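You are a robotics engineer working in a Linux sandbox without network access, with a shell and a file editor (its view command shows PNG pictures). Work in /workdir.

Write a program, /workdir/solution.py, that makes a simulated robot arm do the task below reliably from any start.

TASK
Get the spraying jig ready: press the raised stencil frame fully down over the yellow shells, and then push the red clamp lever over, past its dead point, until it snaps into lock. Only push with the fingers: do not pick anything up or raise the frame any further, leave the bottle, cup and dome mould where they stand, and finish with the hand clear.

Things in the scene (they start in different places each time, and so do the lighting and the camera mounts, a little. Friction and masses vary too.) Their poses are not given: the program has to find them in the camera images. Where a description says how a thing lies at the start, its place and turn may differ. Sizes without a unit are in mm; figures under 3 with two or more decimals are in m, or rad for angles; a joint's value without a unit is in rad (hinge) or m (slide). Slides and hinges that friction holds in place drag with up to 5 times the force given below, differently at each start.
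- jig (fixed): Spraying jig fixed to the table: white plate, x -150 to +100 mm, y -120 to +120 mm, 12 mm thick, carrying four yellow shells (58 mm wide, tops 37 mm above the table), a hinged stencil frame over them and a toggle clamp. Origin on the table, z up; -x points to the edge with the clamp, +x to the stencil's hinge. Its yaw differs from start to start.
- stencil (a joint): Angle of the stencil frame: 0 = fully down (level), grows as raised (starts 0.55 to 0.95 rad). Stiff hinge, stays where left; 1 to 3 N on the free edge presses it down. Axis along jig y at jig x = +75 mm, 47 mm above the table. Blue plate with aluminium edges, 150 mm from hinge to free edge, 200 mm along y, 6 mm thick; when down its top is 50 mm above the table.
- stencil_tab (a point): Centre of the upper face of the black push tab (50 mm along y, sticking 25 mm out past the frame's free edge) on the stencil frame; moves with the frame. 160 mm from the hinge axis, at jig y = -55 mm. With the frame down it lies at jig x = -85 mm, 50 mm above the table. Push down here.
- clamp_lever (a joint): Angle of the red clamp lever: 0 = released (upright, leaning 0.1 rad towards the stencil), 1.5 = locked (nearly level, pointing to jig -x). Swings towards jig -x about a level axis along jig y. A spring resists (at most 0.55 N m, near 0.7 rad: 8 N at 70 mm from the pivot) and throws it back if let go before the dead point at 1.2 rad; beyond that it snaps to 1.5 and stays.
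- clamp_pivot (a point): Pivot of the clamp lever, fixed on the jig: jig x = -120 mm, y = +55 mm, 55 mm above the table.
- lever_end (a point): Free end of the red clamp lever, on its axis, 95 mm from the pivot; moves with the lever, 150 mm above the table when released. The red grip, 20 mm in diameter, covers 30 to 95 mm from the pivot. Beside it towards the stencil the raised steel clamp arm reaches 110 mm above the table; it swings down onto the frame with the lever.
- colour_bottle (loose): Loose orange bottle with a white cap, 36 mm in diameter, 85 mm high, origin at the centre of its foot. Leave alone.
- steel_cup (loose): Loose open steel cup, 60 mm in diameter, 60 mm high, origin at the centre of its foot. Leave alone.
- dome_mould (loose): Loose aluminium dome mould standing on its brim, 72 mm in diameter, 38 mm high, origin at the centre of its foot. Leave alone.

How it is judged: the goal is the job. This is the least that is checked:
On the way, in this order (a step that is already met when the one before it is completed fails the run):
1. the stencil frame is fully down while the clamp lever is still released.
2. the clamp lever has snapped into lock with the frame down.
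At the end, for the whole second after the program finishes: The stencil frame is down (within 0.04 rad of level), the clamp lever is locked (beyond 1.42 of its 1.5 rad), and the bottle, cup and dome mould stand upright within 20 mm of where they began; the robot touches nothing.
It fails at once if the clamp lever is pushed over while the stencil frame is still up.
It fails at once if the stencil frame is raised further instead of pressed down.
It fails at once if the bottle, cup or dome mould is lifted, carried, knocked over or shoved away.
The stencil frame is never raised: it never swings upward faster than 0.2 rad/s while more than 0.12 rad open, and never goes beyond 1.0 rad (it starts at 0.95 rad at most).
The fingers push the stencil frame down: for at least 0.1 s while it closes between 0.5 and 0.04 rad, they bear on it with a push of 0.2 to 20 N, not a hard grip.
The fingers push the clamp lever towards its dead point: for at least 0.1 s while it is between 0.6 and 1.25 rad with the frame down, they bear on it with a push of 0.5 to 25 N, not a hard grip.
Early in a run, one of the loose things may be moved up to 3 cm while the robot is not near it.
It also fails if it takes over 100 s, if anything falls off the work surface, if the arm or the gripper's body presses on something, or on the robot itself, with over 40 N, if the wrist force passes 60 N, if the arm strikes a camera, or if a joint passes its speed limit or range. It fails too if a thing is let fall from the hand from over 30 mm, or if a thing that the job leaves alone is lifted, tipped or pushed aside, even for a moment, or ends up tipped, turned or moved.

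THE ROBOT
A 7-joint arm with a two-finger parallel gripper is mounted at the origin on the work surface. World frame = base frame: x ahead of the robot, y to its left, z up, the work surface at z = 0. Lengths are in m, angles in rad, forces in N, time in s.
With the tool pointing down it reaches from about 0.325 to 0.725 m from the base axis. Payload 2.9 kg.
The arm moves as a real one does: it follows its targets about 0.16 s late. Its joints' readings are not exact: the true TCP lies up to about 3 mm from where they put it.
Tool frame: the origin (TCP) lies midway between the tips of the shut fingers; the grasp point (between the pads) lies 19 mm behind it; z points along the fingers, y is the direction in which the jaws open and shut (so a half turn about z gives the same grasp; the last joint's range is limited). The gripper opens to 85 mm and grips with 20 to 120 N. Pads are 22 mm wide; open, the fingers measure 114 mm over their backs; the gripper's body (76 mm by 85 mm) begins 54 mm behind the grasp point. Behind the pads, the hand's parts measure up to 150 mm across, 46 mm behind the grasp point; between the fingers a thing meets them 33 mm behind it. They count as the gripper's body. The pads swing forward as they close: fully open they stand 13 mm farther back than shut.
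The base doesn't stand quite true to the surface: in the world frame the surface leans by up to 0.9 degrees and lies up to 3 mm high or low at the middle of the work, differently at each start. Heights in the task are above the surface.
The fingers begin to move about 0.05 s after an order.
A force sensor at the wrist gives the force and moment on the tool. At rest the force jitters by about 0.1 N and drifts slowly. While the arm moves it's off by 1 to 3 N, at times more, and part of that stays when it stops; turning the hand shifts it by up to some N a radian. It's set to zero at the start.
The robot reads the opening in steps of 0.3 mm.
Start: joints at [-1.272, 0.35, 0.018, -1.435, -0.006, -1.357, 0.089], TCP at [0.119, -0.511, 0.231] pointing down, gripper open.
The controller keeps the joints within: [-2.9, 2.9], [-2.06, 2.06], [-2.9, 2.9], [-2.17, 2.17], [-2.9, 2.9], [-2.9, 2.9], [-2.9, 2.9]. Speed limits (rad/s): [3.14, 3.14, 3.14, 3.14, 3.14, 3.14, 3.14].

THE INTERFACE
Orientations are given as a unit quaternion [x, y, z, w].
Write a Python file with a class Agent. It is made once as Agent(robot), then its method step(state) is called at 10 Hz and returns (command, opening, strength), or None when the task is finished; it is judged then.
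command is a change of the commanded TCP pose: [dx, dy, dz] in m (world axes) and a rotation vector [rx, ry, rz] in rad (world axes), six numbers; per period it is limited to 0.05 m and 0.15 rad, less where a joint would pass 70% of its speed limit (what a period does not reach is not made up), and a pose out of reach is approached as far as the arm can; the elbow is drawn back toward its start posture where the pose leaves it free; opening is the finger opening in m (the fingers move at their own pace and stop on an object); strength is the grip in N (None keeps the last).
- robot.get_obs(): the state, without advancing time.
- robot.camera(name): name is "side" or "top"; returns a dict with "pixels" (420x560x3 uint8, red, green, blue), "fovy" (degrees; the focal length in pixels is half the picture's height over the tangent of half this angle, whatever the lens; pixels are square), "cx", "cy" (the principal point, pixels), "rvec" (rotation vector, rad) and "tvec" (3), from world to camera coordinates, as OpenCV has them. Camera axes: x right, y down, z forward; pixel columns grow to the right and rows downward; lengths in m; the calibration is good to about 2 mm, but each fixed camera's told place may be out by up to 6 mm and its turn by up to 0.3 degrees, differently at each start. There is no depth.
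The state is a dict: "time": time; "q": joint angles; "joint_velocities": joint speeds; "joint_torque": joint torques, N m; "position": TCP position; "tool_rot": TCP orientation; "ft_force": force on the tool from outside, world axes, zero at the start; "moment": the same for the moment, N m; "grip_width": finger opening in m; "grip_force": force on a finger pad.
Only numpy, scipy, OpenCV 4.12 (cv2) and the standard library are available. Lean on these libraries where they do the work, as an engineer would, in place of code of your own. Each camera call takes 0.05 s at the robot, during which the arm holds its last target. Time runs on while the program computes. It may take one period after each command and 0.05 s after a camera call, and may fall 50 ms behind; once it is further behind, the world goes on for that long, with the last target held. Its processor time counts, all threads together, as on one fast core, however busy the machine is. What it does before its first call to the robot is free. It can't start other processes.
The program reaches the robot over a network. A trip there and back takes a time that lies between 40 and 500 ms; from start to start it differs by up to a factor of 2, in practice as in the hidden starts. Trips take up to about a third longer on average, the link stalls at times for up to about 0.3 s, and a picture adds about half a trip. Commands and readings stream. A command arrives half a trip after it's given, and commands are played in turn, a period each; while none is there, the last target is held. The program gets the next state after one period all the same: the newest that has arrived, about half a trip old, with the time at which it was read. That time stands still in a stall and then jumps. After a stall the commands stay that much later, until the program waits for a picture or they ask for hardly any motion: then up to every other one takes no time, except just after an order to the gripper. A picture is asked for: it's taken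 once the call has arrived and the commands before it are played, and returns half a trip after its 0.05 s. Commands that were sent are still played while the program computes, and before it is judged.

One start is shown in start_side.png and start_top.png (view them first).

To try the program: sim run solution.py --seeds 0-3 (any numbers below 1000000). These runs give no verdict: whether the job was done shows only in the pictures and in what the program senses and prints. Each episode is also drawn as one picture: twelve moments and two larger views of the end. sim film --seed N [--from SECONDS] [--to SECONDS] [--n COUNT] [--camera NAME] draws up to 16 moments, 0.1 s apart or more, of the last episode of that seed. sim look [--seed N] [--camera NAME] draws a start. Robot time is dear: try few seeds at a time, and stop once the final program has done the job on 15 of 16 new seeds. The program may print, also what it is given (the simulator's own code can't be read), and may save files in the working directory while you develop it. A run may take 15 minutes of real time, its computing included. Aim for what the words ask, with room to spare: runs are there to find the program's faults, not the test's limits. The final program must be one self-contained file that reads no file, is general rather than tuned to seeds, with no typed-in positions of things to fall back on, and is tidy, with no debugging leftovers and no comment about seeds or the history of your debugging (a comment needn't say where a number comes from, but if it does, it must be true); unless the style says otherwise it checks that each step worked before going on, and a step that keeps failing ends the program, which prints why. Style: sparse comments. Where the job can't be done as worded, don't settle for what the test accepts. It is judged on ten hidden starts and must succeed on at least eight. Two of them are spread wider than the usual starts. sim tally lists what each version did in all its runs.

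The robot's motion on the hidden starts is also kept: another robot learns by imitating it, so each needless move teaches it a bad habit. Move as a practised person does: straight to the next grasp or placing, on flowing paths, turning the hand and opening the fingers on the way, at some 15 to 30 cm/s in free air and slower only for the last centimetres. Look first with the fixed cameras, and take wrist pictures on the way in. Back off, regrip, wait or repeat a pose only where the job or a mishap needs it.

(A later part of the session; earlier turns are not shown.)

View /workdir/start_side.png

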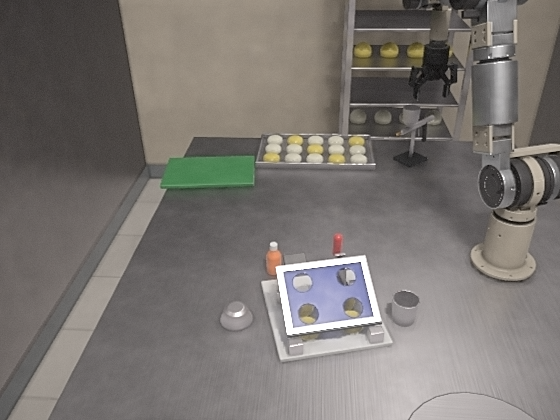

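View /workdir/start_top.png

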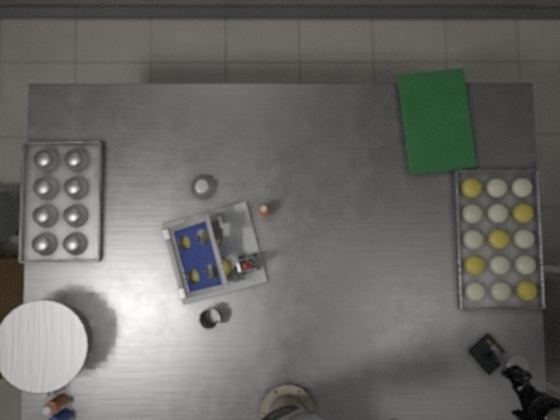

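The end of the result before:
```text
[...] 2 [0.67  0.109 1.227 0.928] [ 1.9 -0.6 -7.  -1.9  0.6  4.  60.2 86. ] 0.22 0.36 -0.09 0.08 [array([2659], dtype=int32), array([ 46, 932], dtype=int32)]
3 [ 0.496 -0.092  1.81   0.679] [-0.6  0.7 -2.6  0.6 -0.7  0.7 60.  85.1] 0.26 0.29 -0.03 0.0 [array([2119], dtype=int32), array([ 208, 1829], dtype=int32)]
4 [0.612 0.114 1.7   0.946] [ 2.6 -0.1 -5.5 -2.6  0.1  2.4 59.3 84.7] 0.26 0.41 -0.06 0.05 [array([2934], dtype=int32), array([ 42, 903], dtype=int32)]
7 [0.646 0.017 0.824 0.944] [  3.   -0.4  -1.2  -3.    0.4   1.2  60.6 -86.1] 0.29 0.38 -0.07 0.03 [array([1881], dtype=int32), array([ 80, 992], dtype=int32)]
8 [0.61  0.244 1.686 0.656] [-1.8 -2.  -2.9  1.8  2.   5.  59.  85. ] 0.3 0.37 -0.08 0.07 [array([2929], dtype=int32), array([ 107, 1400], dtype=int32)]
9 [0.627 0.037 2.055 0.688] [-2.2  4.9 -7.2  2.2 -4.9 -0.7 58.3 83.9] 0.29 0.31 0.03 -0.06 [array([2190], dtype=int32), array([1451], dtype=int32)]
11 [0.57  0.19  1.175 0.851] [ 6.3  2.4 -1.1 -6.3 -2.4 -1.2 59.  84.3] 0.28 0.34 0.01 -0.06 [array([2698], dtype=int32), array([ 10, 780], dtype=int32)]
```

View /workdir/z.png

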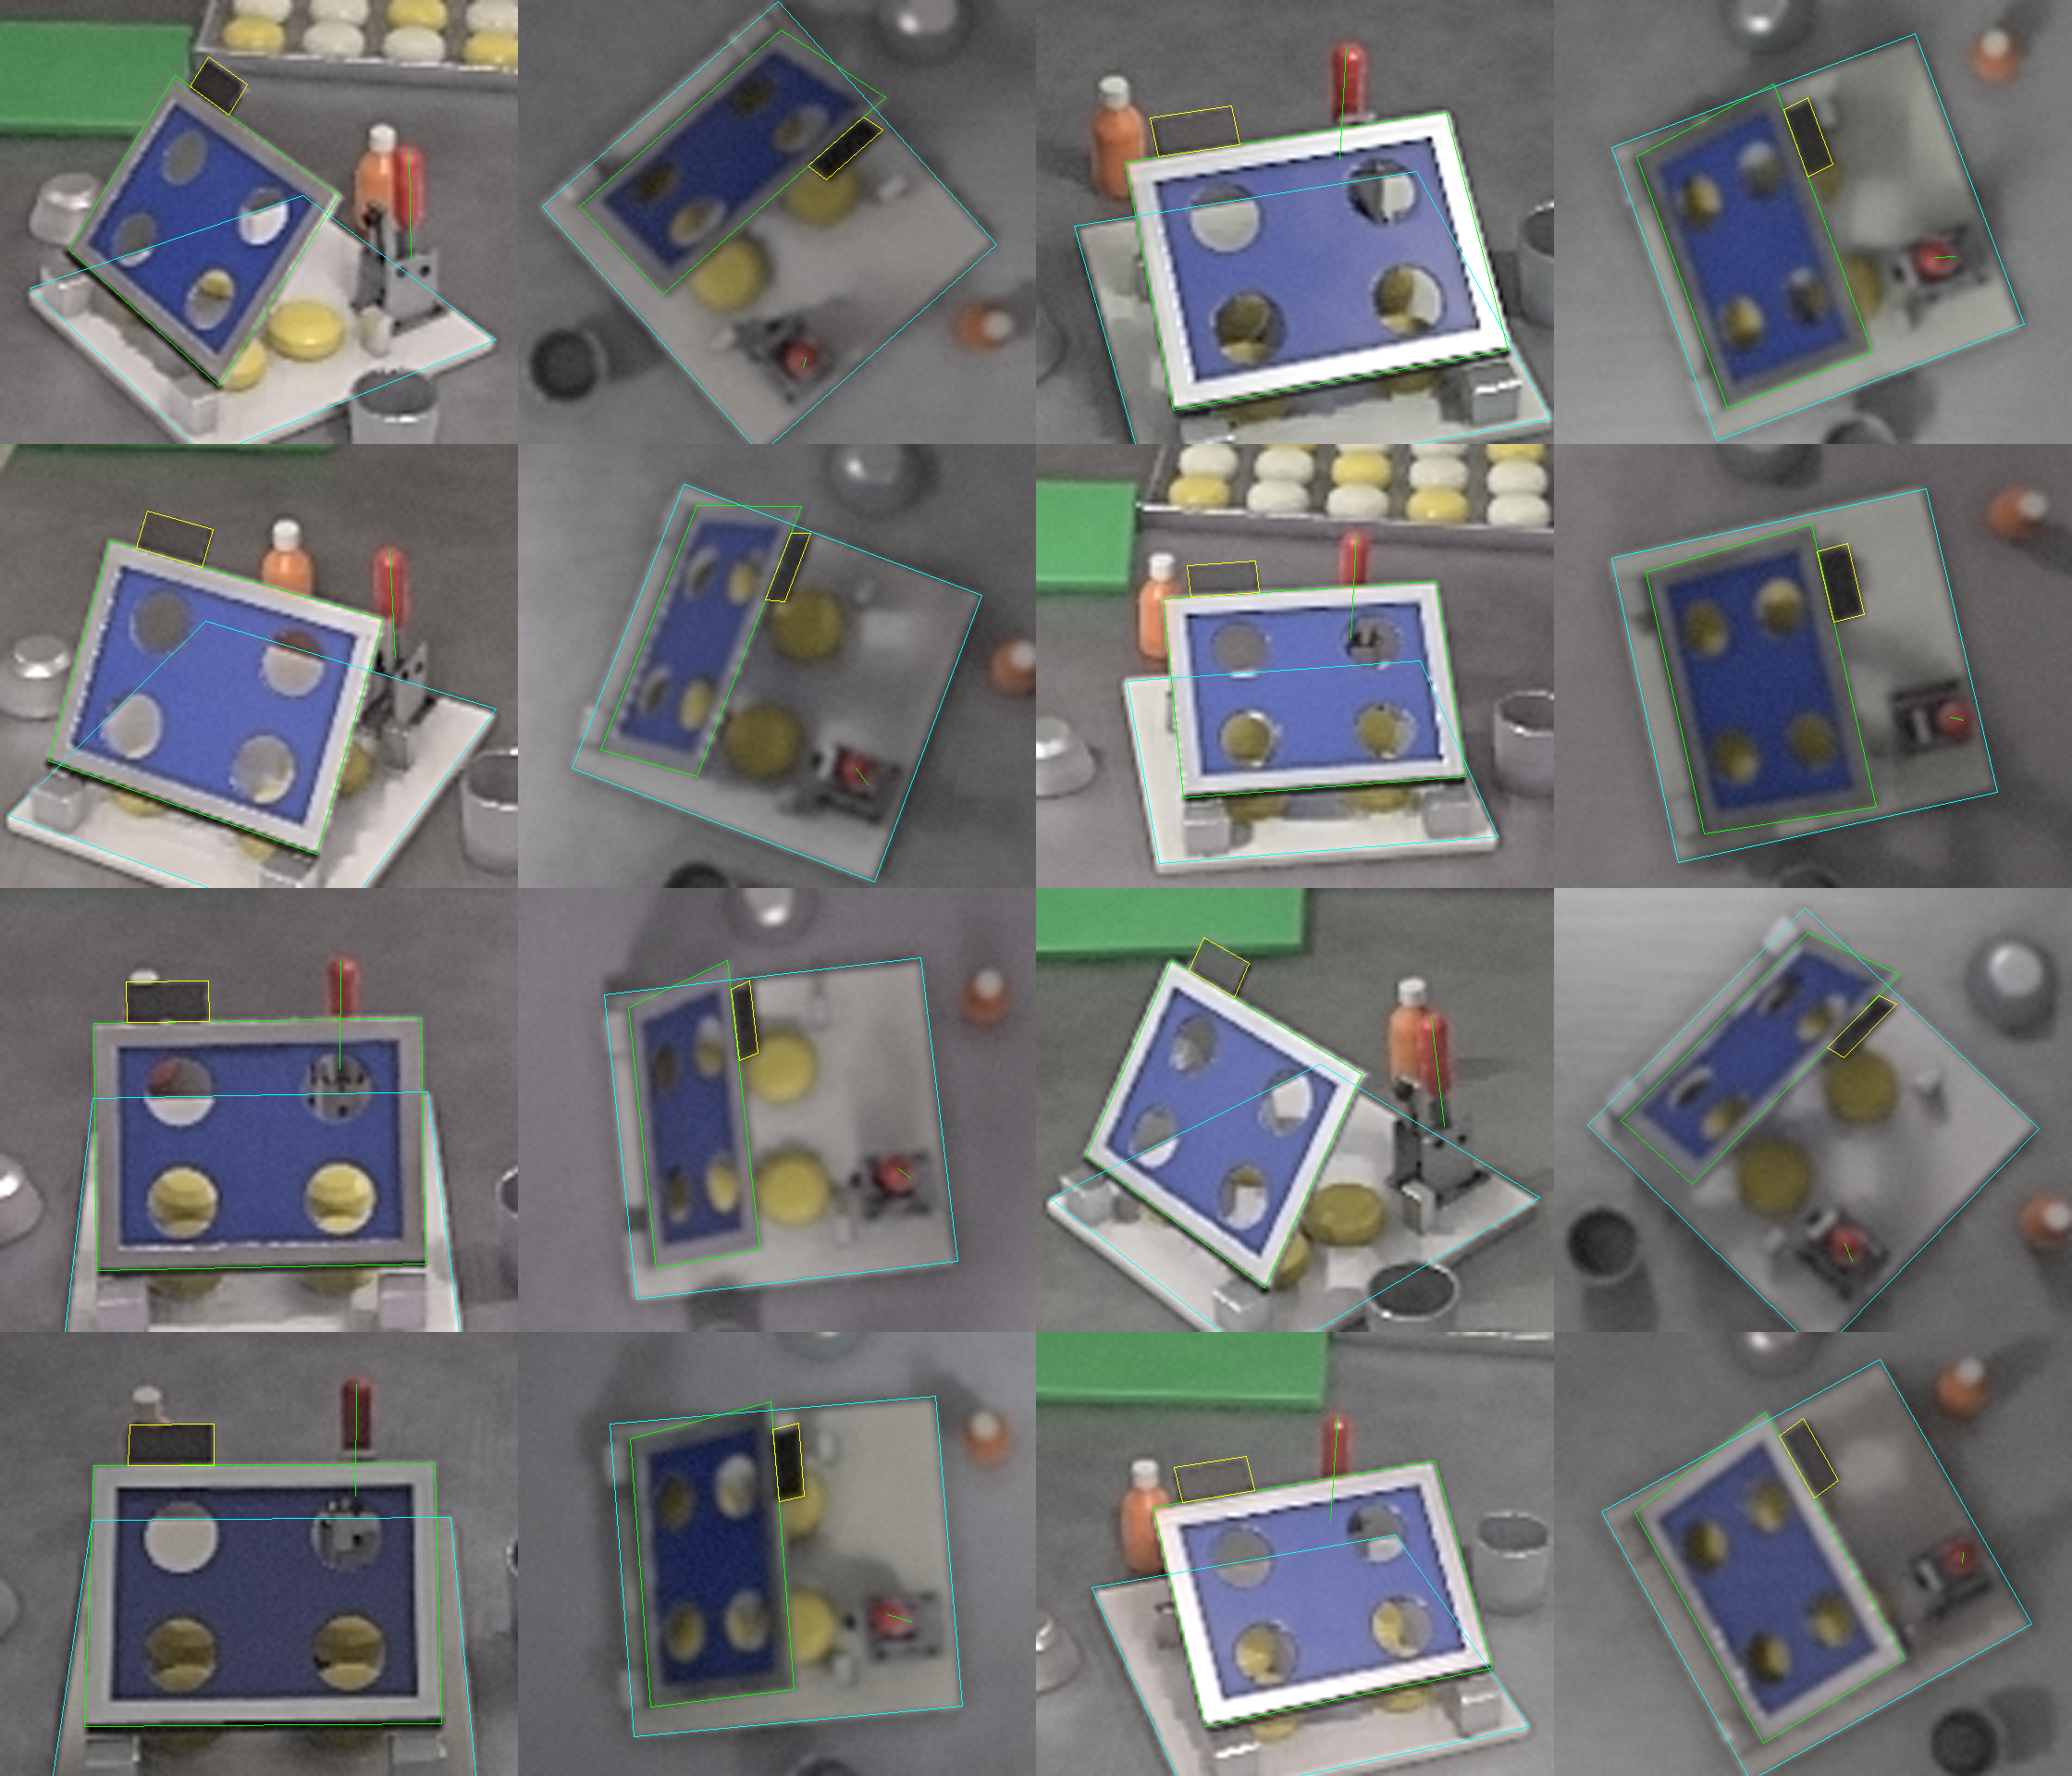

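```bash
cd /workdir; cat > solution.py <<'E'
"""Press the stencil frame of the spraying jig down, then lock its toggle clamp."""
import cv2
import numpy as np
from scipy.interpolate import BPoly
from scipy.optimize import least_squares
from scipy.spatial.transform import Rotation

PERIOD = 0.1
UP = np.array([0.0, 0.0, 1.0])

# Jig frame.
HINGE = np.array([0.075, 0.0, 0.047])
FRAME_TOP = 0.003
BLUE_RADII = np.array([0.015, 0.015, 0.135, 0.135])
BLUE_SIDES = np.array([-0.085, 0.085, 0.085, -0.085])
TAB_Y = -0.055
PIVOT = np.array([-0.120, 0.055, 0.055])
LEVER_LEAN = 0.1
GRIP_RADIUS = 0.010
LEVER_LOCKED = 1.5

# The fingers stay slightly apart: the gap cradles the round grip of the lever.
OPENING = 0.008
TIP_HALF = np.array([0.011, 0.011])
LEVER_PUSH_RADIUS = 0.070
LEVER_PUSH_END = 1.37

FREE_SPEED = 0.29
PUSH_SPEED = 0.09
CREEP_SPEED = 0.008
ACCELERATION = 0.6
HEIGHT_DOUBT = 0.007
STOP_FORCE = 5.0
ABORT_FORCE = 40.0
CAMERA_DOUBT = 0.004
TRIES = 3


class Failure(Exception):
    pass


class View:
    def __init__(self, shot):
        self.rgb = shot["pixels"].astype(np.float32)
        self.focal = len(self.rgb) / 2 / np.tan(np.radians(shot["fovy"]) / 2)
        self.centre = np.array([shot["cx"], shot["cy"]])
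        self.rot = Rotation.from_rotvec(shot["rvec"]).as_matrix()
        self.origin = -self.rot.T @ np.asarray(shot["tvec"])

    def project(self, points):
        local = (points - self.origin) @ self.rot.T
        return self.centre + self.focal * local[..., :2] / local[..., 2:]

    def at_height(self, pixel, z):
        ray = self.rot.T @ np.append((pixel - self.centre) / self.focal, 1.0)
        return self.origin + ray * (z - self.origin[2]) / ray[2]

    def blue_outline(self):
        """Sub-pixel points on the outer edge of the blue plate, or None."""
        blue = np.maximum(self.rgb[..., 2] - self.rgb[..., :2].mean(2), 0)
        blue = cv2.GaussianBlur(blue, (0, 0), 0.5)
        mask = (blue > 12) & (blue > 0.17 * (self.rgb[..., 2] + 20))
        count, labels, stats, _ = cv2.connectedComponentsWithStats(mask.astype(np.uint8))
        if count < 2 or stats[1:, 4].max() < 200:
            return None
        best = 1 + np.argmax(stats[1:, 4])
        x, y, w, h = stats[best, :4]
        x0, y0 = max(x - 5, 0), max(y - 5, 0)
        window = np.s_[y0:y + h + 5, x0:x + w + 5]
        blob = labels[window] == best
        near = blue[window] * cv2.dilate(blob.astype(np.uint8), np.ones((5, 5)))
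        fine = cv2.resize(near, None, fx=4, fy=4) > np.median(near[blob]) / 2
        contours, _ = cv2.findContours(fine.astype(np.uint8), cv2.RETR_EXTERNAL, cv2.CHAIN_APPROX_NONE)
        edge = np.vstack(contours)[:, 0]
        hull = cv2.convexHull(max(contours, key=cv2.contourArea))
        rim = cv2.polylines(np.zeros(fine.shape, np.uint8), [hull], True, 1, 7)
        edge = edge[rim[edge[:, 1], edge[:, 0]] > 0]
        edge = edge[np.linspace(0, len(edge) - 1, 80).astype(int)]
        return (edge + 0.5) / 4 - 0.5 + [x0, y0]


class Jig:
    def __init__(self, x, y, yaw):
        self.origin = np.array([x, y, 0.0])
        self.yaw = yaw
        c, s = np.cos(yaw), np.sin(yaw)
        self.rot = np.array([[c, -s, 0], [s, c, 0], [0, 0, 1]])

    def world(self, points):
        return self.origin + np.asarray(points) @ self.rot.T


def frame_normal(angle):
    return np.array([np.sin(angle), 0.0, np.cos(angle)])


def frame_point(angle, radius, y):
    along = np.array([-np.cos(angle), 0.0, np.sin(angle)])
    return (HINGE + FRAME_TOP * frame_normal(angle)
            + np.multiply.outer(radius, along) + np.multiply.outer(y, [0.0, 1.0, 0.0]))


def lever_point(angle, radius, offset=0.0):
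    """A point of the lever, `offset` from its axis on the side that is pushed."""
    s, c = np.sin(angle - LEVER_LEAN), np.cos(angle - LEVER_LEAN)
    return PIVOT + np.multiply.outer(radius, [-s, 0.0, c]) + offset * np.array([c, 0.0, s])


def outline_error(view, outline, jig, angle, shift):
    """Signed pixel distances from the outline to the modelled blue plate."""
    quad = view.project(jig.world(frame_point(angle, BLUE_RADII, BLUE_SIDES)) + shift)
    normals = (np.roll(quad, -1, 0) - quad)[:, ::-1] * [1, -1]
    normals /= np.linalg.norm(normals, axis=1, keepdims=True) + 1e-9
    normals *= np.sign(np.sum(normals * (quad - quad.mean(0)), 1))[:, None]
    return (outline @ normals.T - np.sum(normals * quad, 1)).max(1)


def fit_jig(side, top):
    """Jig, stencil angle and each camera's apparent shift, or None."""
    views = (side, top)
    outlines = [view.blue_outline() for view in views]
    if any(outline is None for outline in outlines):
        return None

    def residuals(p):
        jig, shifts = Jig(*p[:3]), p[4:].reshape(2, 3)
        errors = [outline_error(v, o, jig, p[3], s) for v, o, s in zip(views, outlines, shifts)]
        return np.concatenate(errors + [p[4:] / CAMERA_DOUBT])

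    def guess(yaw, angle):
        middle = Jig(0, 0, yaw).world(frame_point(angle, BLUE_RADII.mean(), 0.0))
        origin = top.at_height(outlines[1].mean(0), middle[2]) - middle
        return np.r_[origin[:2], yaw, angle, np.zeros(6)]

    guesses = [guess(yaw, angle) for yaw in np.radians(range(0, 360, 10)) for angle in (0.6, 0.9)]
    for start in sorted(guesses, key=lambda p: np.abs(residuals(p)).sum())[:4]:
        fit = least_squares(residuals, start, loss="soft_l1", max_nfev=40,
                            x_scale=[0.01, 0.01, 0.1, 0.1] + [0.01] * 6)
        if np.abs(fit.fun[:-6]).mean() < 0.6 and -0.1 < fit.x[3] < 1.1:
            return Jig(*fit.x[:3]), fit.x[3], fit.x[4:].reshape(2, 3)
    return None


def bezier(*points):
    return BPoly(np.array(points)[:, None, :], [0, 1])(np.linspace(0, 1, 60))


def schedule(legs, end_speed=0.0):
    """One point a period along (points, speed limit) legs, with gentle speed changes."""
    points = np.vstack([leg[1:] if i else leg for i, (leg, _) in enumerate(legs)])
    speed = np.concatenate([np.full(len(leg) - (i > 0), v) for i, (leg, v) in enumerate(legs)])
    chords = np.diff(points, axis=0)
    lengths = np.linalg.norm(chords, axis=1) + 1e-9
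    bend = np.linalg.norm(np.diff(chords / lengths[:, None], axis=0), axis=1) / lengths[1:]
    speed[1:-1] = np.minimum(speed[1:-1], np.maximum(np.sqrt(ACCELERATION / (bend + 1e-9)), 0.06))
    speed[0], speed[-1] = 0.0, end_speed
    run = np.r_[0, np.cumsum(lengths)]
    speed = np.sqrt((speed ** 2 + 2 * ACCELERATION * np.abs(run[:, None] - run)).min(1))
    times = np.r_[0, np.cumsum(2 * lengths / (speed[1:] + speed[:-1]))]
    ticks = np.linspace(0, times[-1], int(np.ceil(times[-1] / PERIOD)) + 1)[1:]
    return np.column_stack([np.interp(ticks, times, axis) for axis in points.T])


class Agent:
    def __init__(self, robot):
        self.robot = robot
        self.state = None
        self.job = self.run()

    def step(self, state):
        self.state = state
        try:
            return next(self.job), OPENING, 20.0
        except StopIteration:
            return None
        except Failure as reason:
            print("Stopped:", reason)
            return None

    def run(self):
        self.target = np.array(self.state["position"])
        self.target_rot = Rotation.from_quat(self.state["tool_rot"])
        angle = self.locate()
        yield from self.press_stencil(angle)
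        yield from self.push_lever()
        yield from self.withdraw()

    def locate(self):
        for _ in range(TRIES):
            found = fit_jig(View(self.robot.camera("side")), View(self.robot.camera("top")))
            if found:
                self.jig, angle, self.shifts = found
                return angle
        raise Failure("the stencil's blue plate was not found in the pictures")

    def hand_rotation(self, point):
        """Fingers down, jaws along the hinge."""
        return Rotation.from_euler("xz", [np.pi, self.jig.yaw + np.pi])

    def touching(self, point, normal):
        """TCP position that puts the fingertips' leading edge on a jig-frame point."""
        return self.jig.world(point + [TIP_HALF[0], 0.0, 0.0])

    def command(self, point, rot):
        delta = np.r_[point - self.target, (rot * self.target_rot.inv()).as_rotvec()]
        self.target, self.target_rot = point, rot
        return delta

    def follow(self, points, turn_share=0.6):
        spare = (self.target_rot * self.hand_rotation(self.target).inv()).as_rotvec()
        for i, point in enumerate(points):
            u = min((i + 1) / (turn_share * len(points)), 1.0)
            rot = Rotation.from_rotvec(spare * (1 + np.cos(np.pi * u)) / 2) * self.hand_rotation(point)
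            yield self.command(point, rot)

    def press_stencil(self, angle):
        last = HEIGHT_DOUBT / 0.165
        angles = np.linspace(angle + 0.05, last, 40)
        radii = np.linspace(0.156, 0.168, 40)
        arc = np.array([self.touching(frame_point(a, r, TAB_Y), frame_normal(a)) for a, r in zip(angles, radii)])
        start = self.target
        above = arc[0] + 0.09 * UP + 0.02 * self.jig.rot[:, 0]
        midway = (start + arc[0]) / 2
        midway[:2] *= (np.hypot(*start[:2]) + np.hypot(*arc[0, :2])) / 2 / np.hypot(*midway[:2])
        midway[2] = max(start[2], above[2]) + 0.02
        approach = bezier(start, midway, above, above, arc[0])
        yield from self.follow(schedule([(approach, FREE_SPEED), (arc, PUSH_SPEED)], CREEP_SPEED))
        floor = self.target[2] - 2 * HEIGHT_DOUBT
        while self.target[2] > floor and self.state["ft_force"][2] < 18:
            yield self.command(self.target - 0.005 * PERIOD * UP, self.target_rot)
        for _ in range(8):
            yield np.zeros(6)
        self.jig.origin[2] = self.state["position"][2] - 0.05

    def push_lever(self):
        angles = np.linspace(0, LEVER_PUSH_END, 40)
        arc = np.array([self.touching(lever_point(a, LEVER_PUSH_RADIUS, GRIP_RADIUS), None) for a in angles])
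        back = self.jig.rot[:, 0]
        ready = arc[0] + 0.015 * back + 0.001 * UP
        lift = self.target + 0.085 * UP
        approach = bezier(self.target, lift, ready + 0.02 * back + 0.015 * UP, ready + 0.025 * back, ready)
        yield from self.follow(schedule([(approach, FREE_SPEED), (np.vstack([ready, arc]), PUSH_SPEED)]))

    def withdraw(self):
        start = self.target
        end = start + 0.10 * UP - 0.08 * self.jig.rot[:, 0]
        yield from self.follow(schedule([(bezier(start, start + 0.06 * UP, end), FREE_SPEED)]))
E
cat > mk.sh <<'E'
cp solution.py dev.py; cat >> dev.py <<'X'

import pickle,time as _t
_A=Agent
class _R:
    def __init__(s,r): s.r=r; s.shots=[]
    def camera(s,n):
        d=s.r.camera(n); s.shots.append((n,d)); return d
    def get_obs(s): return s.r.get_obs()
class Agent(_A):
    def __init__(s,r): s.rr=_R(r); s.log=[]; super().__init__(s.rr)
    def step(s,st):
        o=super().step(st)
        s.log.append((st,s.target.copy(),s.target_rot.as_quat()))
        if o is None:
            s.rr.camera('side'); s.rr.camera('top')
            j=getattr(s,'jig',None)
            pickle.dump(dict(log=s.log,shots=s.rr.shots,jig=j and (j.origin,j.yaw),shifts=getattr(s,'shifts',None)),open('/workdir/data/run_%d.pkl'%_t.time_ns(),'wb'))
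            print('jig',j and j.origin.round(4),j and round(j.yaw,2),'t',st['time'])
        return o
X
E
cat > show.py <<'E'
import pickle,sys,glob,numpy as np
from scipy.spatial.transform import Rotation as R
np.set_printoptions(precision=1,suppress=True,linewidth=200,floatmode='fixed')
f=sorted(glob.glob('data/run_*'))[int(sys.argv[1])]; d=pickle.load(open(f,'rb'))
o,yaw=d['jig']; o=o*[1,1,0]; M=R.from_euler('z',yaw).as_matrix()
a=int(sys.argv[2]) if len(sys.argv)>2 else 0
for i,(s,t,q) in list(enumerate(d['log']))[a:]:
    print(i,'%.2f'%s['time'],(t-o)@M*1e3,(s['position']-o)@M*1e3,'F',s['ft_force']@M,'w%.1f'%(s['grip_width']*1e3),'rot%.3f'%(R.from_quat(q)*R.from_quat(s['tool_rot']).inv()).magnitude())
E
sh mk.sh; python3 -c "
import pickle,time,solution as S
for s in [0,1,2,3,4,7,8,9,11]:
    d=pickle.load(open(f'data/s{s}.pkl','rb'));t=time.time();j,a,sh=S.fit_jig(S.View(d['side']),S.View(d['top']));print(s,j.origin.round(4),round(j.yaw,3),round(a,3),round(time.time()-t,2))
" && sim run dev.py --seeds 1 && python3 show.py -1
```

```text
0 [ 0.5934 -0.0702  0.    ] 0.712 0.906 0.22
1 [0.5241 0.2062 0.    ] 1.911 0.603 0.22
2 [0.6686 0.1111 0.    ] 1.231 0.93 0.25
3 [ 0.4961 -0.0922  0.    ] 1.81 0.679 0.17
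4 [0.6123 0.1116 0.    ] 1.7 0.953 0.11
7 [0.6461 0.019  0.    ] 0.833 0.939 0.1
8 [0.6102 0.2415 0.    ] 1.685 0.663 0.15
9 [0.6288 0.0293 0.    ] 2.052 0.701 0.14
11 [0.5699 0.1861 0.    ] 1.173 0.86 0.14
seed 1: ran (16.87 s)
  peaks (forces smoothed over 0.04 s; joint_speed as a share of its limit): {'wrist_N': 18.32, 'joint_speed': 0.32}
  printed:
    jig [ 0.5241  0.2062 -0.0025] 1.91 t 13.5083
seed 1 drawn, picture: /workdir/pics/film_10_1.png
1 run
0 0.00 [-539.3  612.1  228.9] [-542.0  621.6  228.4] F [0.0 0.0 0.0] w85.5 rot0.000
1 1.53 [-536.6  602.6  229.4] [-542.0  621.8  228.5] F [ 0.3 -0.0  0.1] w85.5 rot0.002
2 1.63 [-533.9  593.1  229.9] [-542.0  621.8  228.5] F [ 0.4 -0.1  0.0] w85.5 rot0.003
3 1.82 [-528.0  574.6  230.9] [-542.0  621.7  228.5] F [ 0.2 -0.0  0.0] w85.5 rot0.005
4 1.92 [-519.9  550.5  232.0] [-542.0  621.8  228.5] F [ 0.2  0.0 -0.0] w85.5 rot0.008
5 2.04 [-510.1  523.8  233.3] [-542.0  621.8  228.5] F [ 0.3 -0.0  0.1] w85.5 rot0.012
6 2.10 [-499.4  497.0  234.4] [-542.0  621.8  228.5] F [ 0.2 -0.0  0.3] w85.5 rot0.016
7 2.17 [-487.8  470.5  235.5] [-542.1  621.5  228.5] F [ 0.4  0.6 -0.2] w78.7 rot0.021
8 2.34 [-475.6  444.3  236.4] [-539.3  609.8  231.3] F [ 0.4 -0.0  0.1] w54.1 rot0.026
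9 2.44 [-462.5  418.4  237.3] [-535.8  600.7  232.3] F [-0.1  1.1  0.0] w38.9 rot0.030
10 2.52 [-448.8  393.0  238.0] [-532.5  590.1  232.9] F [ 0.6 -0.3  0.7] w27.0 rot0.033
11 2.61 [-434.4  367.9  238.7] [-528.2  576.6  233.7] F [0.2 0.8 0.5] w12.2 rot0.037
12 2.74 [-419.4  343.2  239.2] [-519.0  549.4  235.3] F [-0.2  0.8  1.2] w8.0 rot0.041
13 2.83 [-403.7  318.9  239.7] [-512.0  528.6  236.3] F [-0.2  0.0  0.4] w8.0 rot0.043
14 2.92 [-387.4  295.0  240.0] [-502.1  503.3  237.5] F [-0.0  0.5  0.3] w8.0 rot0.046
15 3.03 [-370.6  271.4  240.3] [-490.1  474.9  238.7] F [-0.4 -0.4 -0.2] w8.0 rot0.049
16 3.10 [-353.2  248.3  240.5] [-482.1  457.4  239.4] F [-0.2  0.1 -0.3] w8.0 rot0.052
17 3.20 [-335.2  225.6  240.5] [-469.6  431.4  240.4] F [-0.3 -1.0 -0.9] w8.0 rot0.053
18 3.32 [-316.8  203.3  240.4] [-453.9  401.5  241.3] F [ 0.1  0.2 -0.5] w8.0 rot0.052
19 3.38 [-297.8  181.5  240.2] [-445.7  386.8  241.7] F [-0.2  0.2 -0.5] w8.0 rot0.054
20 3.48 [-278.3  160.1  239.9] [-431.2  361.8  242.4] F [ 0.1 -0.5 -0.0] w8.0 rot0.053
21 3.63 [-258.4  139.1  239.4] [-407.0  322.9  243.2] F [-0.2 -0.4 -1.1] w8.0 rot0.049
22 3.73 [-238.1  118.5  238.7] [-391.0  298.8  243.6] F [ 0.2 -0.6 -0.5] w8.0 rot0.047
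23 3.80 [-217.3   98.4  237.8] [-380.0  282.9  243.8] F [-0.3 -0.9  0.1] w8.0 rot0.046
24 3.90 [-196.1   78.8  236.7] [-362.6  259.8  243.9] F [ 0.3  0.5 -0.4] w8.0 rot0.043
25 4.00 [-174.5   59.5  235.2] [-343.9  238.0  244.1] F [ 0.4  0.1 -0.8] w8.0 rot0.040
26 4.13 [-152.6   40.8  233.4] [-318.8  209.4  244.2] F [ 0.2 -0.4  0.2] w8.0 rot0.034
27 4.24 [-130.3   22.5  231.1] [-298.4  185.8  244.2] F [-0.2 -0.1 -0.3] w8.0 rot0.030
28 4.34 [-107.7    4.7  228.0] [-279.3  164.6  243.9] F [-0.2 -0.5  0.5] w8.0 rot0.025
29 4.44 [-84.9 -12.5 223.6] [-260.0  145.0  243.5] F [-0.2  0.1  0.6] w8.0 rot0.017
30 4.47 [-63.2 -28.4 217.3] [-253.6  138.6  243.4] F [ 0.2 -0.2  0.3] w8.0 rot0.016
31 4.57 [-46.5 -40.3 209.1] [-236.6  121.5  242.8] F [-0.2 -0.8  0.3] w8.0 rot0.014
32 4.63 [-36.2 -48.0 199.1] [-224.7  109.5  242.3] F [-1.0 -1.1 -0.0] w8.0 rot0.015
33 4.73 [-31.3 -52.4 187.1] [-205.9   90.8  241.4] F [-0.1 -0.6  0.8] w8.0 rot0.016
34 4.93 [-31.1 -54.5 170.4] [-165.1   52.9  238.5] F [0.1 0.2 0.0] w8.0 rot0.015
35 5.03 [-33.7 -55.0 154.9] [-143.0   34.2  236.5] F [-0.2  0.4  0.6] w8.0 rot0.014
36 5.14 [-35.8 -55.0 145.4] [-118.8   14.5  233.4] F [-0.4 -0.4  0.6] w8.0 rot0.013
37 5.22 [-40.8 -55.0 139.3] [-102.0    1.3  230.6] F [ 0.7 -0.4 -0.1] w8.0 rot0.012
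38 5.32 [-46.8 -55.0 132.6] [-79.8 -15.2 225.3] F [0.2 0.3 0.6] w8.0 rot0.012
39 5.44 [-52.3 -55.0 125.6] [-52.6 -31.9 216.1] F [ 0.0 -0.7 -0.2] w8.0 rot0.009
40 5.53 [-57.5 -55.0 118.2] [-33.9 -41.2 207.8] F [ 2.1 -1.5  0.6] w8.0 rot0.014
41 5.64 [-62.2 -55.0 110.6] [-29.4 -48.3 194.6] F [ 0.5 -0.5 -0.3] w8.0 rot0.010
42 5.74 [-66.5 -55.0 102.7] [-31.9 -54.3 181.7] F [ 1.0 -0.6  0.6] w8.0 rot0.008
43 5.84 [-70.3 -55.0  94.6] [-36.6 -55.8 167.2] F [ 0.3 -0.3 -0.2] w8.0 rot0.011
44 5.92 [-73.7 -55.0  86.2] [-39.6 -55.9 157.1] F [ 0.7  0.2 -0.9] w8.0 rot0.012
45 6.03 [-76.7 -55.0  77.8] [-41.7 -55.7 147.2] F [-0.3  0.0  0.5] w8.0 rot0.008
46 6.13 [-79.1 -55.0  69.1] [-43.6 -55.6 139.5] F [ 0.7 -0.4 -0.2] w8.0 rot0.007
47 6.19 [-81.0 -55.0  60.9] [-45.4 -55.6 135.1] F [ 0.8 -0.2  0.2] w8.0 rot0.007
48 6.29 [-81.7 -55.0  57.1] [-49.1 -55.6 129.4] F [0.2 0.5 7.1] w8.0 rot0.009
49 6.43 [-81.7 -55.0  56.6] [-55.7 -55.4 118.4] F [1.3 0.2 6.2] w8.0 rot0.009
50 6.53 [-81.7 -55.0  56.1] [-59.4 -55.3 111.2] F [1.0 0.7 5.7] w8.0 rot0.009
51 6.64 [-81.7 -55.0  55.6] [-62.9 -55.2 103.4] F [0.8 1.6 5.9] w8.0 rot0.010
52 6.74 [-81.7 -55.0  55.1] [-65.9 -55.1  95.3] F [0.3 2.0 6.1] w8.0 rot0.010
53 6.84 [-81.7 -55.0  54.6] [-68.6 -55.0  86.9] F [2.0 2.0 4.6] w8.0 rot0.010
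54 6.92 [-81.7 -55.0  54.1] [-70.4 -54.9  80.3] F [3.0 2.6 4.9] w8.0 rot0.010
55 7.04 [-81.7 -55.0  53.6] [-72.7 -54.7  69.7] F [5.7 2.2 4.1] w8.0 rot0.009
56 7.13 [-81.7 -55.0  53.1] [-74.3 -55.0  64.3] F [5.7 1.8 4.9] w8.0 rot0.008
57 7.21 [-81.7 -55.0  52.6] [-75.0 -55.1  61.9] F [5.2 1.9 4.5] w8.0 rot0.008
58 7.31 [-81.7 -55.0  52.1] [-75.2 -55.1  60.3] F [5.4 1.9 5.1] w8.0 rot0.008
59 7.41 [-81.7 -55.0  51.6] [-75.3 -55.0  59.3] F [5.1 1.5 5.1] w8.0 rot0.008
60 7.52 [-81.7 -55.0  51.1] [-75.4 -55.0  58.5] F [5.3 0.8 5.2] w8.0 rot0.008
61 7.63 [-81.7 -55.0  50.6] [-75.4 -55.0  57.6] F [5.3 0.0 5.0] w8.0 rot0.008
62 7.74 [-81.7 -55.0  50.1] [-75.5 -54.9  56.8] F [ 5.1 -0.1  5.4] w8.0 rot0.008
63 7.83 [-81.7 -55.0  49.6] [-75.5 -54.9  56.2] F [ 5.3 -0.0  5.3] w8.0 rot0.008
64 7.92 [-81.7 -55.0  49.1] [-75.6 -54.9  55.5] F [5.0 0.1 5.2] w8.0 rot0.008
65 8.03 [-81.7 -55.0  48.6] [-75.6 -54.9  54.8] F [ 5.4 -0.9  5.3] w8.0 rot0.008
66 8.13 [-81.7 -55.0  48.1] [-75.6 -54.8  54.2] F [ 5.2 -1.7  5.3] w8.0 rot0.008
67 8.23 [-81.7 -55.0  47.6] [-75.7 -54.8  53.5] F [ 5.3 -2.4  5.1] w8.0 rot0.008
68 8.31 [-81.7 -55.0  47.1] [-75.7 -54.8  53.1] F [ 5.2 -2.6  5.4] w8.0 rot0.008
69 8.42 [-81.7 -55.0  46.6] [-75.7 -54.8  52.6] F [ 5.0 -2.3  5.5] w8.0 rot0.008
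70 8.52 [-81.7 -55.0  46.1] [-75.7 -54.8  52.1] F [ 5.1 -2.1  5.4] w8.0 rot0.008
71 8.62 [-81.7 -55.0  45.6] [-75.8 -54.8  51.6] F [ 5.0 -2.3  5.4] w8.0 rot0.008
72 8.71 [-81.7 -55.0  45.1] [-75.8 -54.8  51.2] F [ 4.9 -2.1  5.3] w8.0 rot0.008
73 8.81 [-81.7 -55.0  44.6] [-75.8 -54.7  50.7] F [ 4.9 -2.2  5.5] w8.0 rot0.008
74 8.93 [-81.7 -55.0  44.1] [-75.9 -54.7  50.1] F [ 5.1 -1.9  5.3] w8.0 rot0.008
75 9.02 [-81.7 -55.0  43.6] [-75.9 -54.7  49.6] F [ 4.9 -2.0  5.4] w8.0 rot0.008
76 9.14 [-81.7 -55.0  43.1] [-75.9 -54.7  49.0] F [ 4.9 -2.1  5.7] w8.0 rot0.007
77 9.23 [-81.7 -55.0  43.1] [-75.9 -54.7  48.6] F [ 4.9 -2.1  5.9] w8.0 rot0.007
78 9.33 [-81.7 -55.0  43.1] [-76.0 -54.7  48.1] F [ 5.0 -2.0  5.9] w8.0 rot0.007
79 9.41 [-81.7 -55.0  43.1] [-76.0 -54.7  47.7] F [ 5.2 -2.0  7.0] w8.0 rot0.007
80 9.51 [-81.7 -55.0  43.1] [-75.9 -54.7  47.7] F [ 5.3 -0.8  9.1] w8.0 rot0.007
81 9.63 [-81.7 -55.0  43.1] [-75.9 -54.8  47.7] F [ 5.6 -0.2 11.6] w8.0 rot0.007
82 9.68 [-81.7 -55.0  43.1] [-76.0 -54.8  47.6] F [ 5.6 -0.2 12.3] w8.0 rot0.007
83 9.78 [-81.7 -55.0  43.1] [-76.0 -54.8  47.6] F [ 5.8 -0.1 13.9] w8.0 rot0.007
84 9.92 [-81.7 -55.0  43.1] [-76.0 -54.7  47.6] F [ 5.9  0.3 16.1] w8.0 rot0.008
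85 10.02 [-81.7 -54.9  47.1] [-75.9 -54.8  47.5] F [ 6.1  0.5 16.8] w8.0 rot0.008
86 10.12 [-81.5 -54.2  54.4] [-76.0 -54.7  47.5] F [ 6.1  0.7 17.1] w8.0 rot0.008
87 10.22 [-80.8 -51.0  68.1] [-76.0 -54.8  47.6] F [ 6.1  0.6 17.1] w8.0 rot0.008
88 10.31 [-78.9 -42.6  85.1] [-75.9 -54.8  47.6] F [ 6.2  0.8 17.3] w8.0 rot0.008
89 10.43 [-75.7 -28.7 100.7] [-75.9 -54.8  47.6] F [ 6.1  0.7 17.5] w8.0 rot0.008
90 10.51 [-71.3  -9.4 113.8] [-75.9 -54.8  47.6] F [ 6.1  0.7 17.5] w8.0 rot0.008
91 10.61 [-66.4  12.8 122.5] [-75.9 -54.8  47.5] F [ 6.2  0.8 17.5] w8.0 rot0.008
92 10.74 [-62.9  31.2 126.0] [-75.9 -54.8  47.6] F [ 5.9  0.8 16.4] w8.0 rot0.008
93 10.82 [-61.8  44.7 126.1] [-75.9 -54.8  47.6] F [ 5.7  1.1 13.4] w8.0 rot0.007
94 10.93 [-64.0  52.1 124.5] [-76.4 -54.2  47.9] F [ 0.7 -2.7  0.9] w8.0 rot0.008
95 11.03 [-70.5  54.8 122.6] [-80.4 -48.1  54.6] F [-0.1  0.3 -0.7] w8.0 rot0.016
96 11.12 [-81.3  55.0 121.9] [-83.6 -46.1  70.4] F [ 0.2 -0.2 -1.0] w8.0 rot0.010
97 11.21 [-91.3  55.0 121.2] [-84.1 -42.4  86.6] F [-0.9 -0.5  1.0] w8.0 rot0.010
98 11.31 [-99.7  55.0 122.6] [-78.6 -29.1 101.7] F [ 1.2 -0.7  0.6] w8.0 rot0.007
99 11.40 [-108.4   55.0  123.2] [-74.0 -12.9 113.5] F [-0.3 -0.7 -0.6] w8.0 rot0.007
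100 11.47 [-117.1   55.0  122.8] [-70.1   2.6 120.9] F [-0.4 -0.3 -0.3] w8.0 rot0.005
101 11.57 [-125.6   55.0  121.2] [-64.4  21.9 126.5] F [0.0 0.3 0.3] w8.0 rot0.006
102 11.74 [-134.0   55.0  118.7] [-62.4  43.2 128.4] F [-0.0  0.1  0.3] w8.0 rot0.006
103 11.84 [-141.9   55.0  115.1] [-65.5  49.8 127.0] F [0.3 0.5 0.6] w8.0 rot0.007
104 11.93 [-149.4   55.0  110.6] [-72.1  52.6 125.7] F [ 0.1 -0.2  0.4] w8.0 rot0.007
105 12.03 [-156.2   55.0  105.2] [-82.1  54.0 125.4] F [-0.3 -0.8  0.3] w8.0 rot0.006
106 12.03 [-162.3   55.0   99.0] [-82.1  54.0 125.4] F [-0.3 -0.8  0.3] w8.0 rot0.006
107 12.13 [-167.6   55.0   92.1] [-91.6  55.6 125.5] F [ 0.2 -0.2 -0.2] w8.0 rot0.005
108 12.32 [-171.6   55.0   85.4] [-106.1   55.6  126.8] F [3.9 1.6 3.1] w8.0 rot0.011
109 12.40 [-172.9   55.0   82.8] [-113.3   55.1  126.3] F [4.6 1.0 4.7] w8.0 rot0.009
110 12.53 [-172.9   55.0   85.6] [-124.9   54.9  124.5] F [5.4 0.5 8.0] w8.0 rot0.008
111 12.61 [-173.6   55.0   93.7] [-131.1   54.9  122.9] F [5.6 0.3 9.5] w8.0 rot0.009
112 12.71 [-176.4   55.0  107.0] [-139.0   54.7  119.7] F [ 5.1  0.9 10.8] w8.0 rot0.009
113 12.81 [-183.8   55.0  124.5] [-147.5   54.8  115.6] F [ 4.1  0.7 11.0] w8.0 rot0.009
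114 12.94 [-197.9   55.0  143.6] [-158.0   54.8  108.7] F [2.4 0.8 9.7] w8.0 rot0.009
115 13.02 [-215.9   55.0  160.0] [-163.2   54.7  104.2] F [0.8 2.6 6.9] w8.0 rot0.010
116 13.08 [-231.5   55.0  170.9] [-166.9   54.0  100.1] F [2.1 1.7 4.1] w8.0 rot0.011
117 13.22 [-243.2   55.0  177.7] [-173.3   54.1   91.5] F [-0.1 -0.9 -0.1] w8.0 rot0.010
118 13.31 [-250.3   55.0  181.5] [-176.2   55.5   89.3] F [ 0.4 -0.5 -0.5] w8.0 rot0.012
119 13.41 [-252.9   55.0  182.8] [-176.3   56.0   89.4] F [-0.4 -0.4 -0.4] w8.0 rot0.010
120 13.51 [-252.9   55.0  182.8] [-173.5   58.9   93.7] F [ 0.9  1.3 -0.8] w8.0 rot0.014
```

View /workdir/pics/film_10_1.png

```bash
cd /workdir; cat > fk.py <<'E'
import pickle,glob,numpy as np
from scipy.spatial.transform import Rotation as R
from scipy.optimize import least_squares
L=sum([pickle.load(open(f,'rb'))['log'] for f in sorted(glob.glob('data/run_*'))[:1]],[])
Q=np.array([l[0]['q'] for l in L]);P=np.array([l[0]['position'] for l in L]);T=R.from_quat([l[0]['tool_rot'] for l in L])
print(Q[::10].round(2))
import itertools
for sg in itertools.product([1,-1],repeat=6):
    sg=(1,)+sg
    r=R.identity(len(Q));Rs=[]
    for i,a in enumerate('zyzyzyz'):
        r=r*R.from_euler(a,sg[i]*Q[:,i]);Rs.append(r)
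    d=(r.inv()*T); sp=(d*d[0].inv()).magnitude().max()
    if sp<0.02:
        A=np.concatenate([np.tile([[0],[0],[1]],(len(Q),1,1))]+[Rs[k].as_matrix()[:,:,[0,2]] for k in(1,3,5)],2).reshape(-1,7)
        x=np.linalg.lstsq(A,P.ravel(),rcond=None)[0];print(sg,sp,d[0].as_rotvec(),x.round(4),abs(A@x-P.ravel()).max())
E
python3 fk.py
python3 -c "
import pickle,glob,cv2,numpy as np
d=pickle.load(open(sorted(glob.glob('data/run_*'))[-1],'rb'))
cv2.imwrite('z.png',cv2.resize(np.hstack([s['pixels'][...,::-1] for n,s in d['shots'][-2:]]),None,fx=1.7,fy=1.7))"
```

View /workdir/z.png

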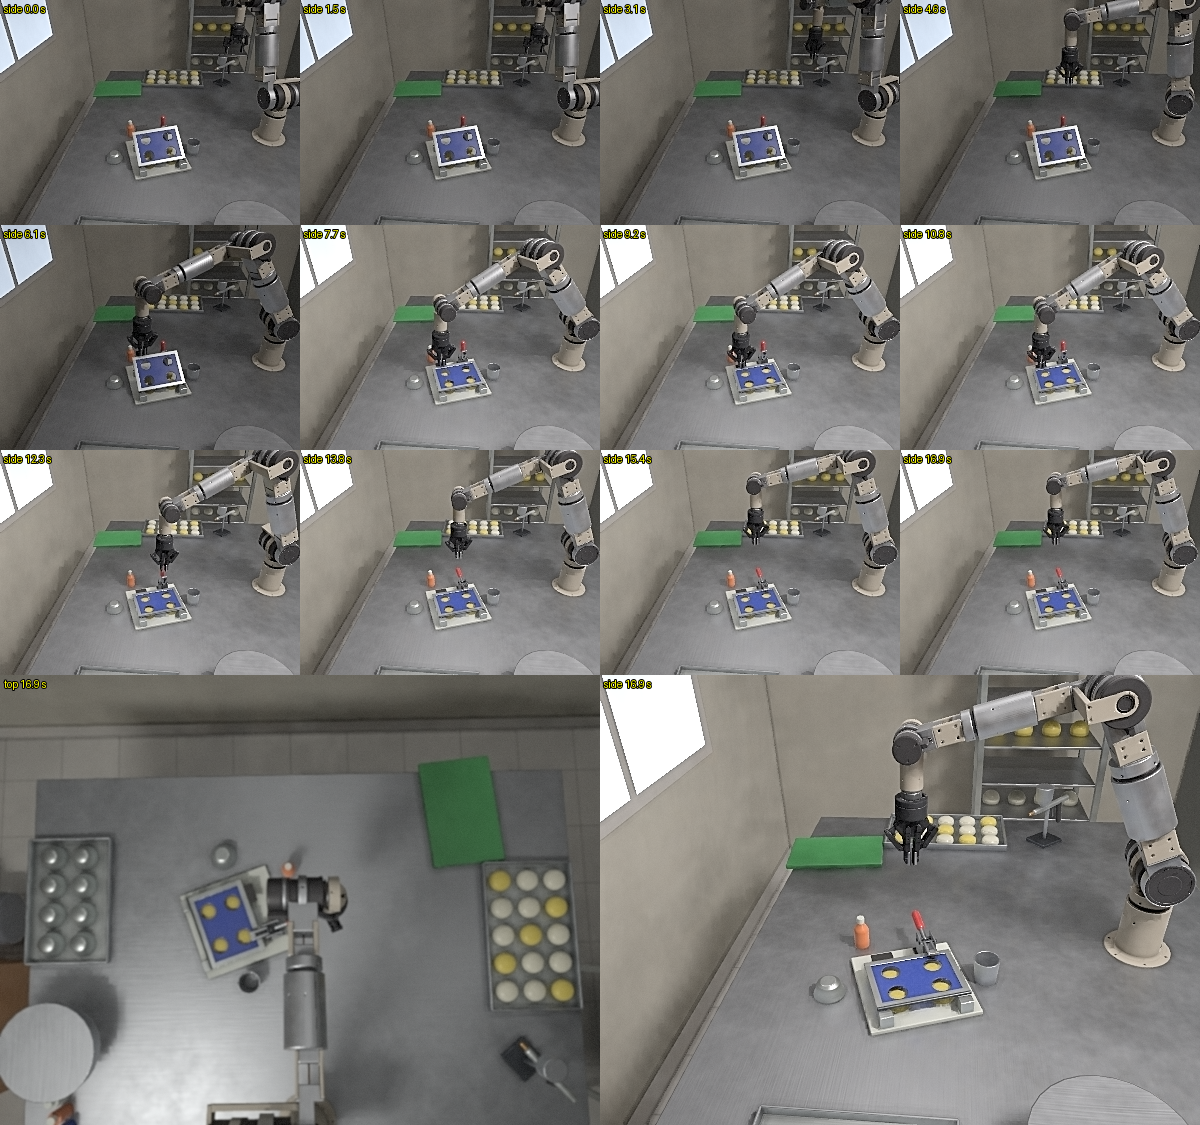

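```text
[[-1.28  0.35  0.02 -1.43 -0.01 -1.36  0.09]
 [-1.22  0.32  0.03 -1.47 -0.01 -1.35  0.15]
 [-0.8   0.17  0.14 -1.64 -0.03 -1.33  0.65]
 [-0.32  0.21  0.3  -1.59 -0.07 -1.35  1.24]
 [ 0.15  0.5   0.37 -1.28 -0.18 -1.39  1.74]
 [ 0.19  0.62  0.26 -1.35 -0.16 -1.2   1.68]
 [ 0.2   0.68  0.19 -1.38 -0.13 -1.09  1.63]
 [ 0.23  0.69  0.15 -1.38 -0.11 -1.08  1.62]
 [ 0.24  0.7   0.12 -1.38 -0.09 -1.07  1.6 ]
 [ 0.26  0.71  0.1  -1.37 -0.08 -1.07  1.59]
 [ 0.29  0.51  0.06 -1.5  -0.04 -1.13  1.59]
 [ 0.22  0.42  0.   -1.62 -0.   -1.09  1.45]
 [ 0.14  0.49 -0.01 -1.62  0.   -1.05  1.36]]
(1, 1, 1, -1, 1, -1, 1) 8.791657398077397e-16 [-5.70180190e-16  2.31614414e-16  3.14156751e+00] [ 2.1685  0.1024  0.4642 -0.0131  0.28    0.0039  2.2948] 0.043753627118519337
```

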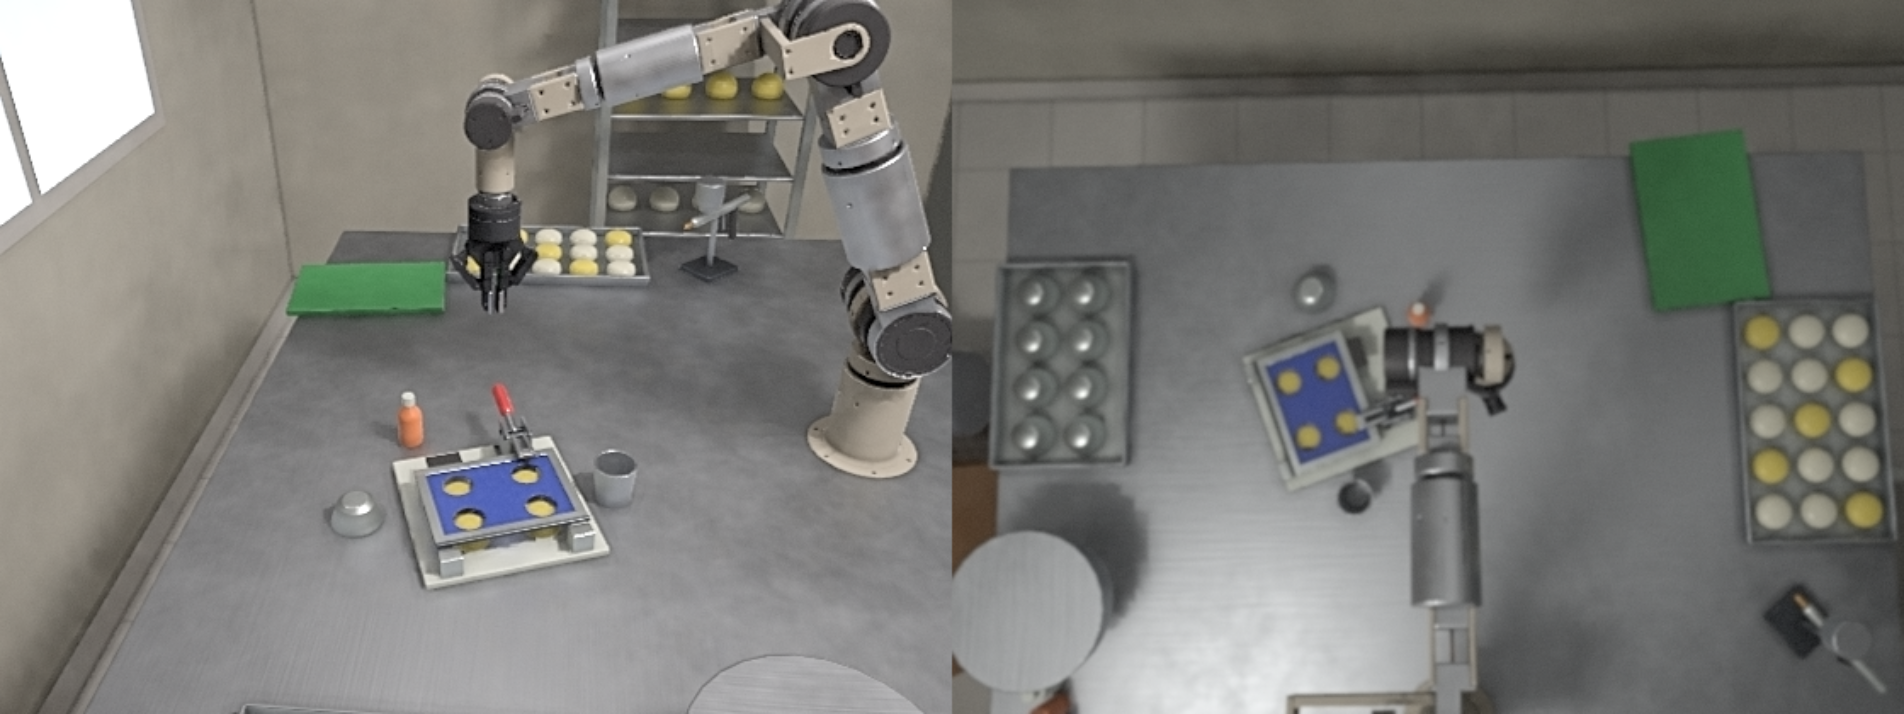

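```bash
cd /workdir; cat > fk.py <<'E'
import pickle,glob,numpy as np
from scipy.spatial.transform import Rotation as R
L=sum([pickle.load(open(f,'rb'))['log'] for f in sorted(glob.glob('data/run_*'))],[])
Q=np.array([l[0]['q'] for l in L]);P=np.array([l[0]['position'] for l in L])
sg=(1,1,1,-1,1,-1,1)
r=R.identity(len(Q));Rs=[]
for i,a in enumerate('zyzyzyz'):
    r=r*R.from_euler(a,sg[i]*Q[:,i]);Rs.append(r.as_matrix())
A=np.concatenate([Rs[0],Rs[1][:,:,[0,2]],Rs[2][:,:,:2],Rs[3][:,:,[0,2]],Rs[4][:,:,:2],Rs[5][:,:,[0,2]],Rs[6][:,:,:2]],2).reshape(-1,17)
x=np.linalg.lstsq(A,P.ravel(),rcond=None)[0];print(x.round(4),abs(A@x-P.ravel()).max())
E
python3 fk.py
```

```text
Traceback (most recent call last):
  File "/workdir/fk.py", line 9, in <module>
    A=np.concatenate([Rs[0],Rs[1][:,:,[0,2]],Rs[2][:,:,:2],Rs[3][:,:,[0,2]],Rs[4][:,:,:2],Rs[5][:,:,[0,2]],Rs[6][:,:,:2]],2).reshape(-1,17)
ValueError: cannot reshape array of size 5445 into shape (17)
```

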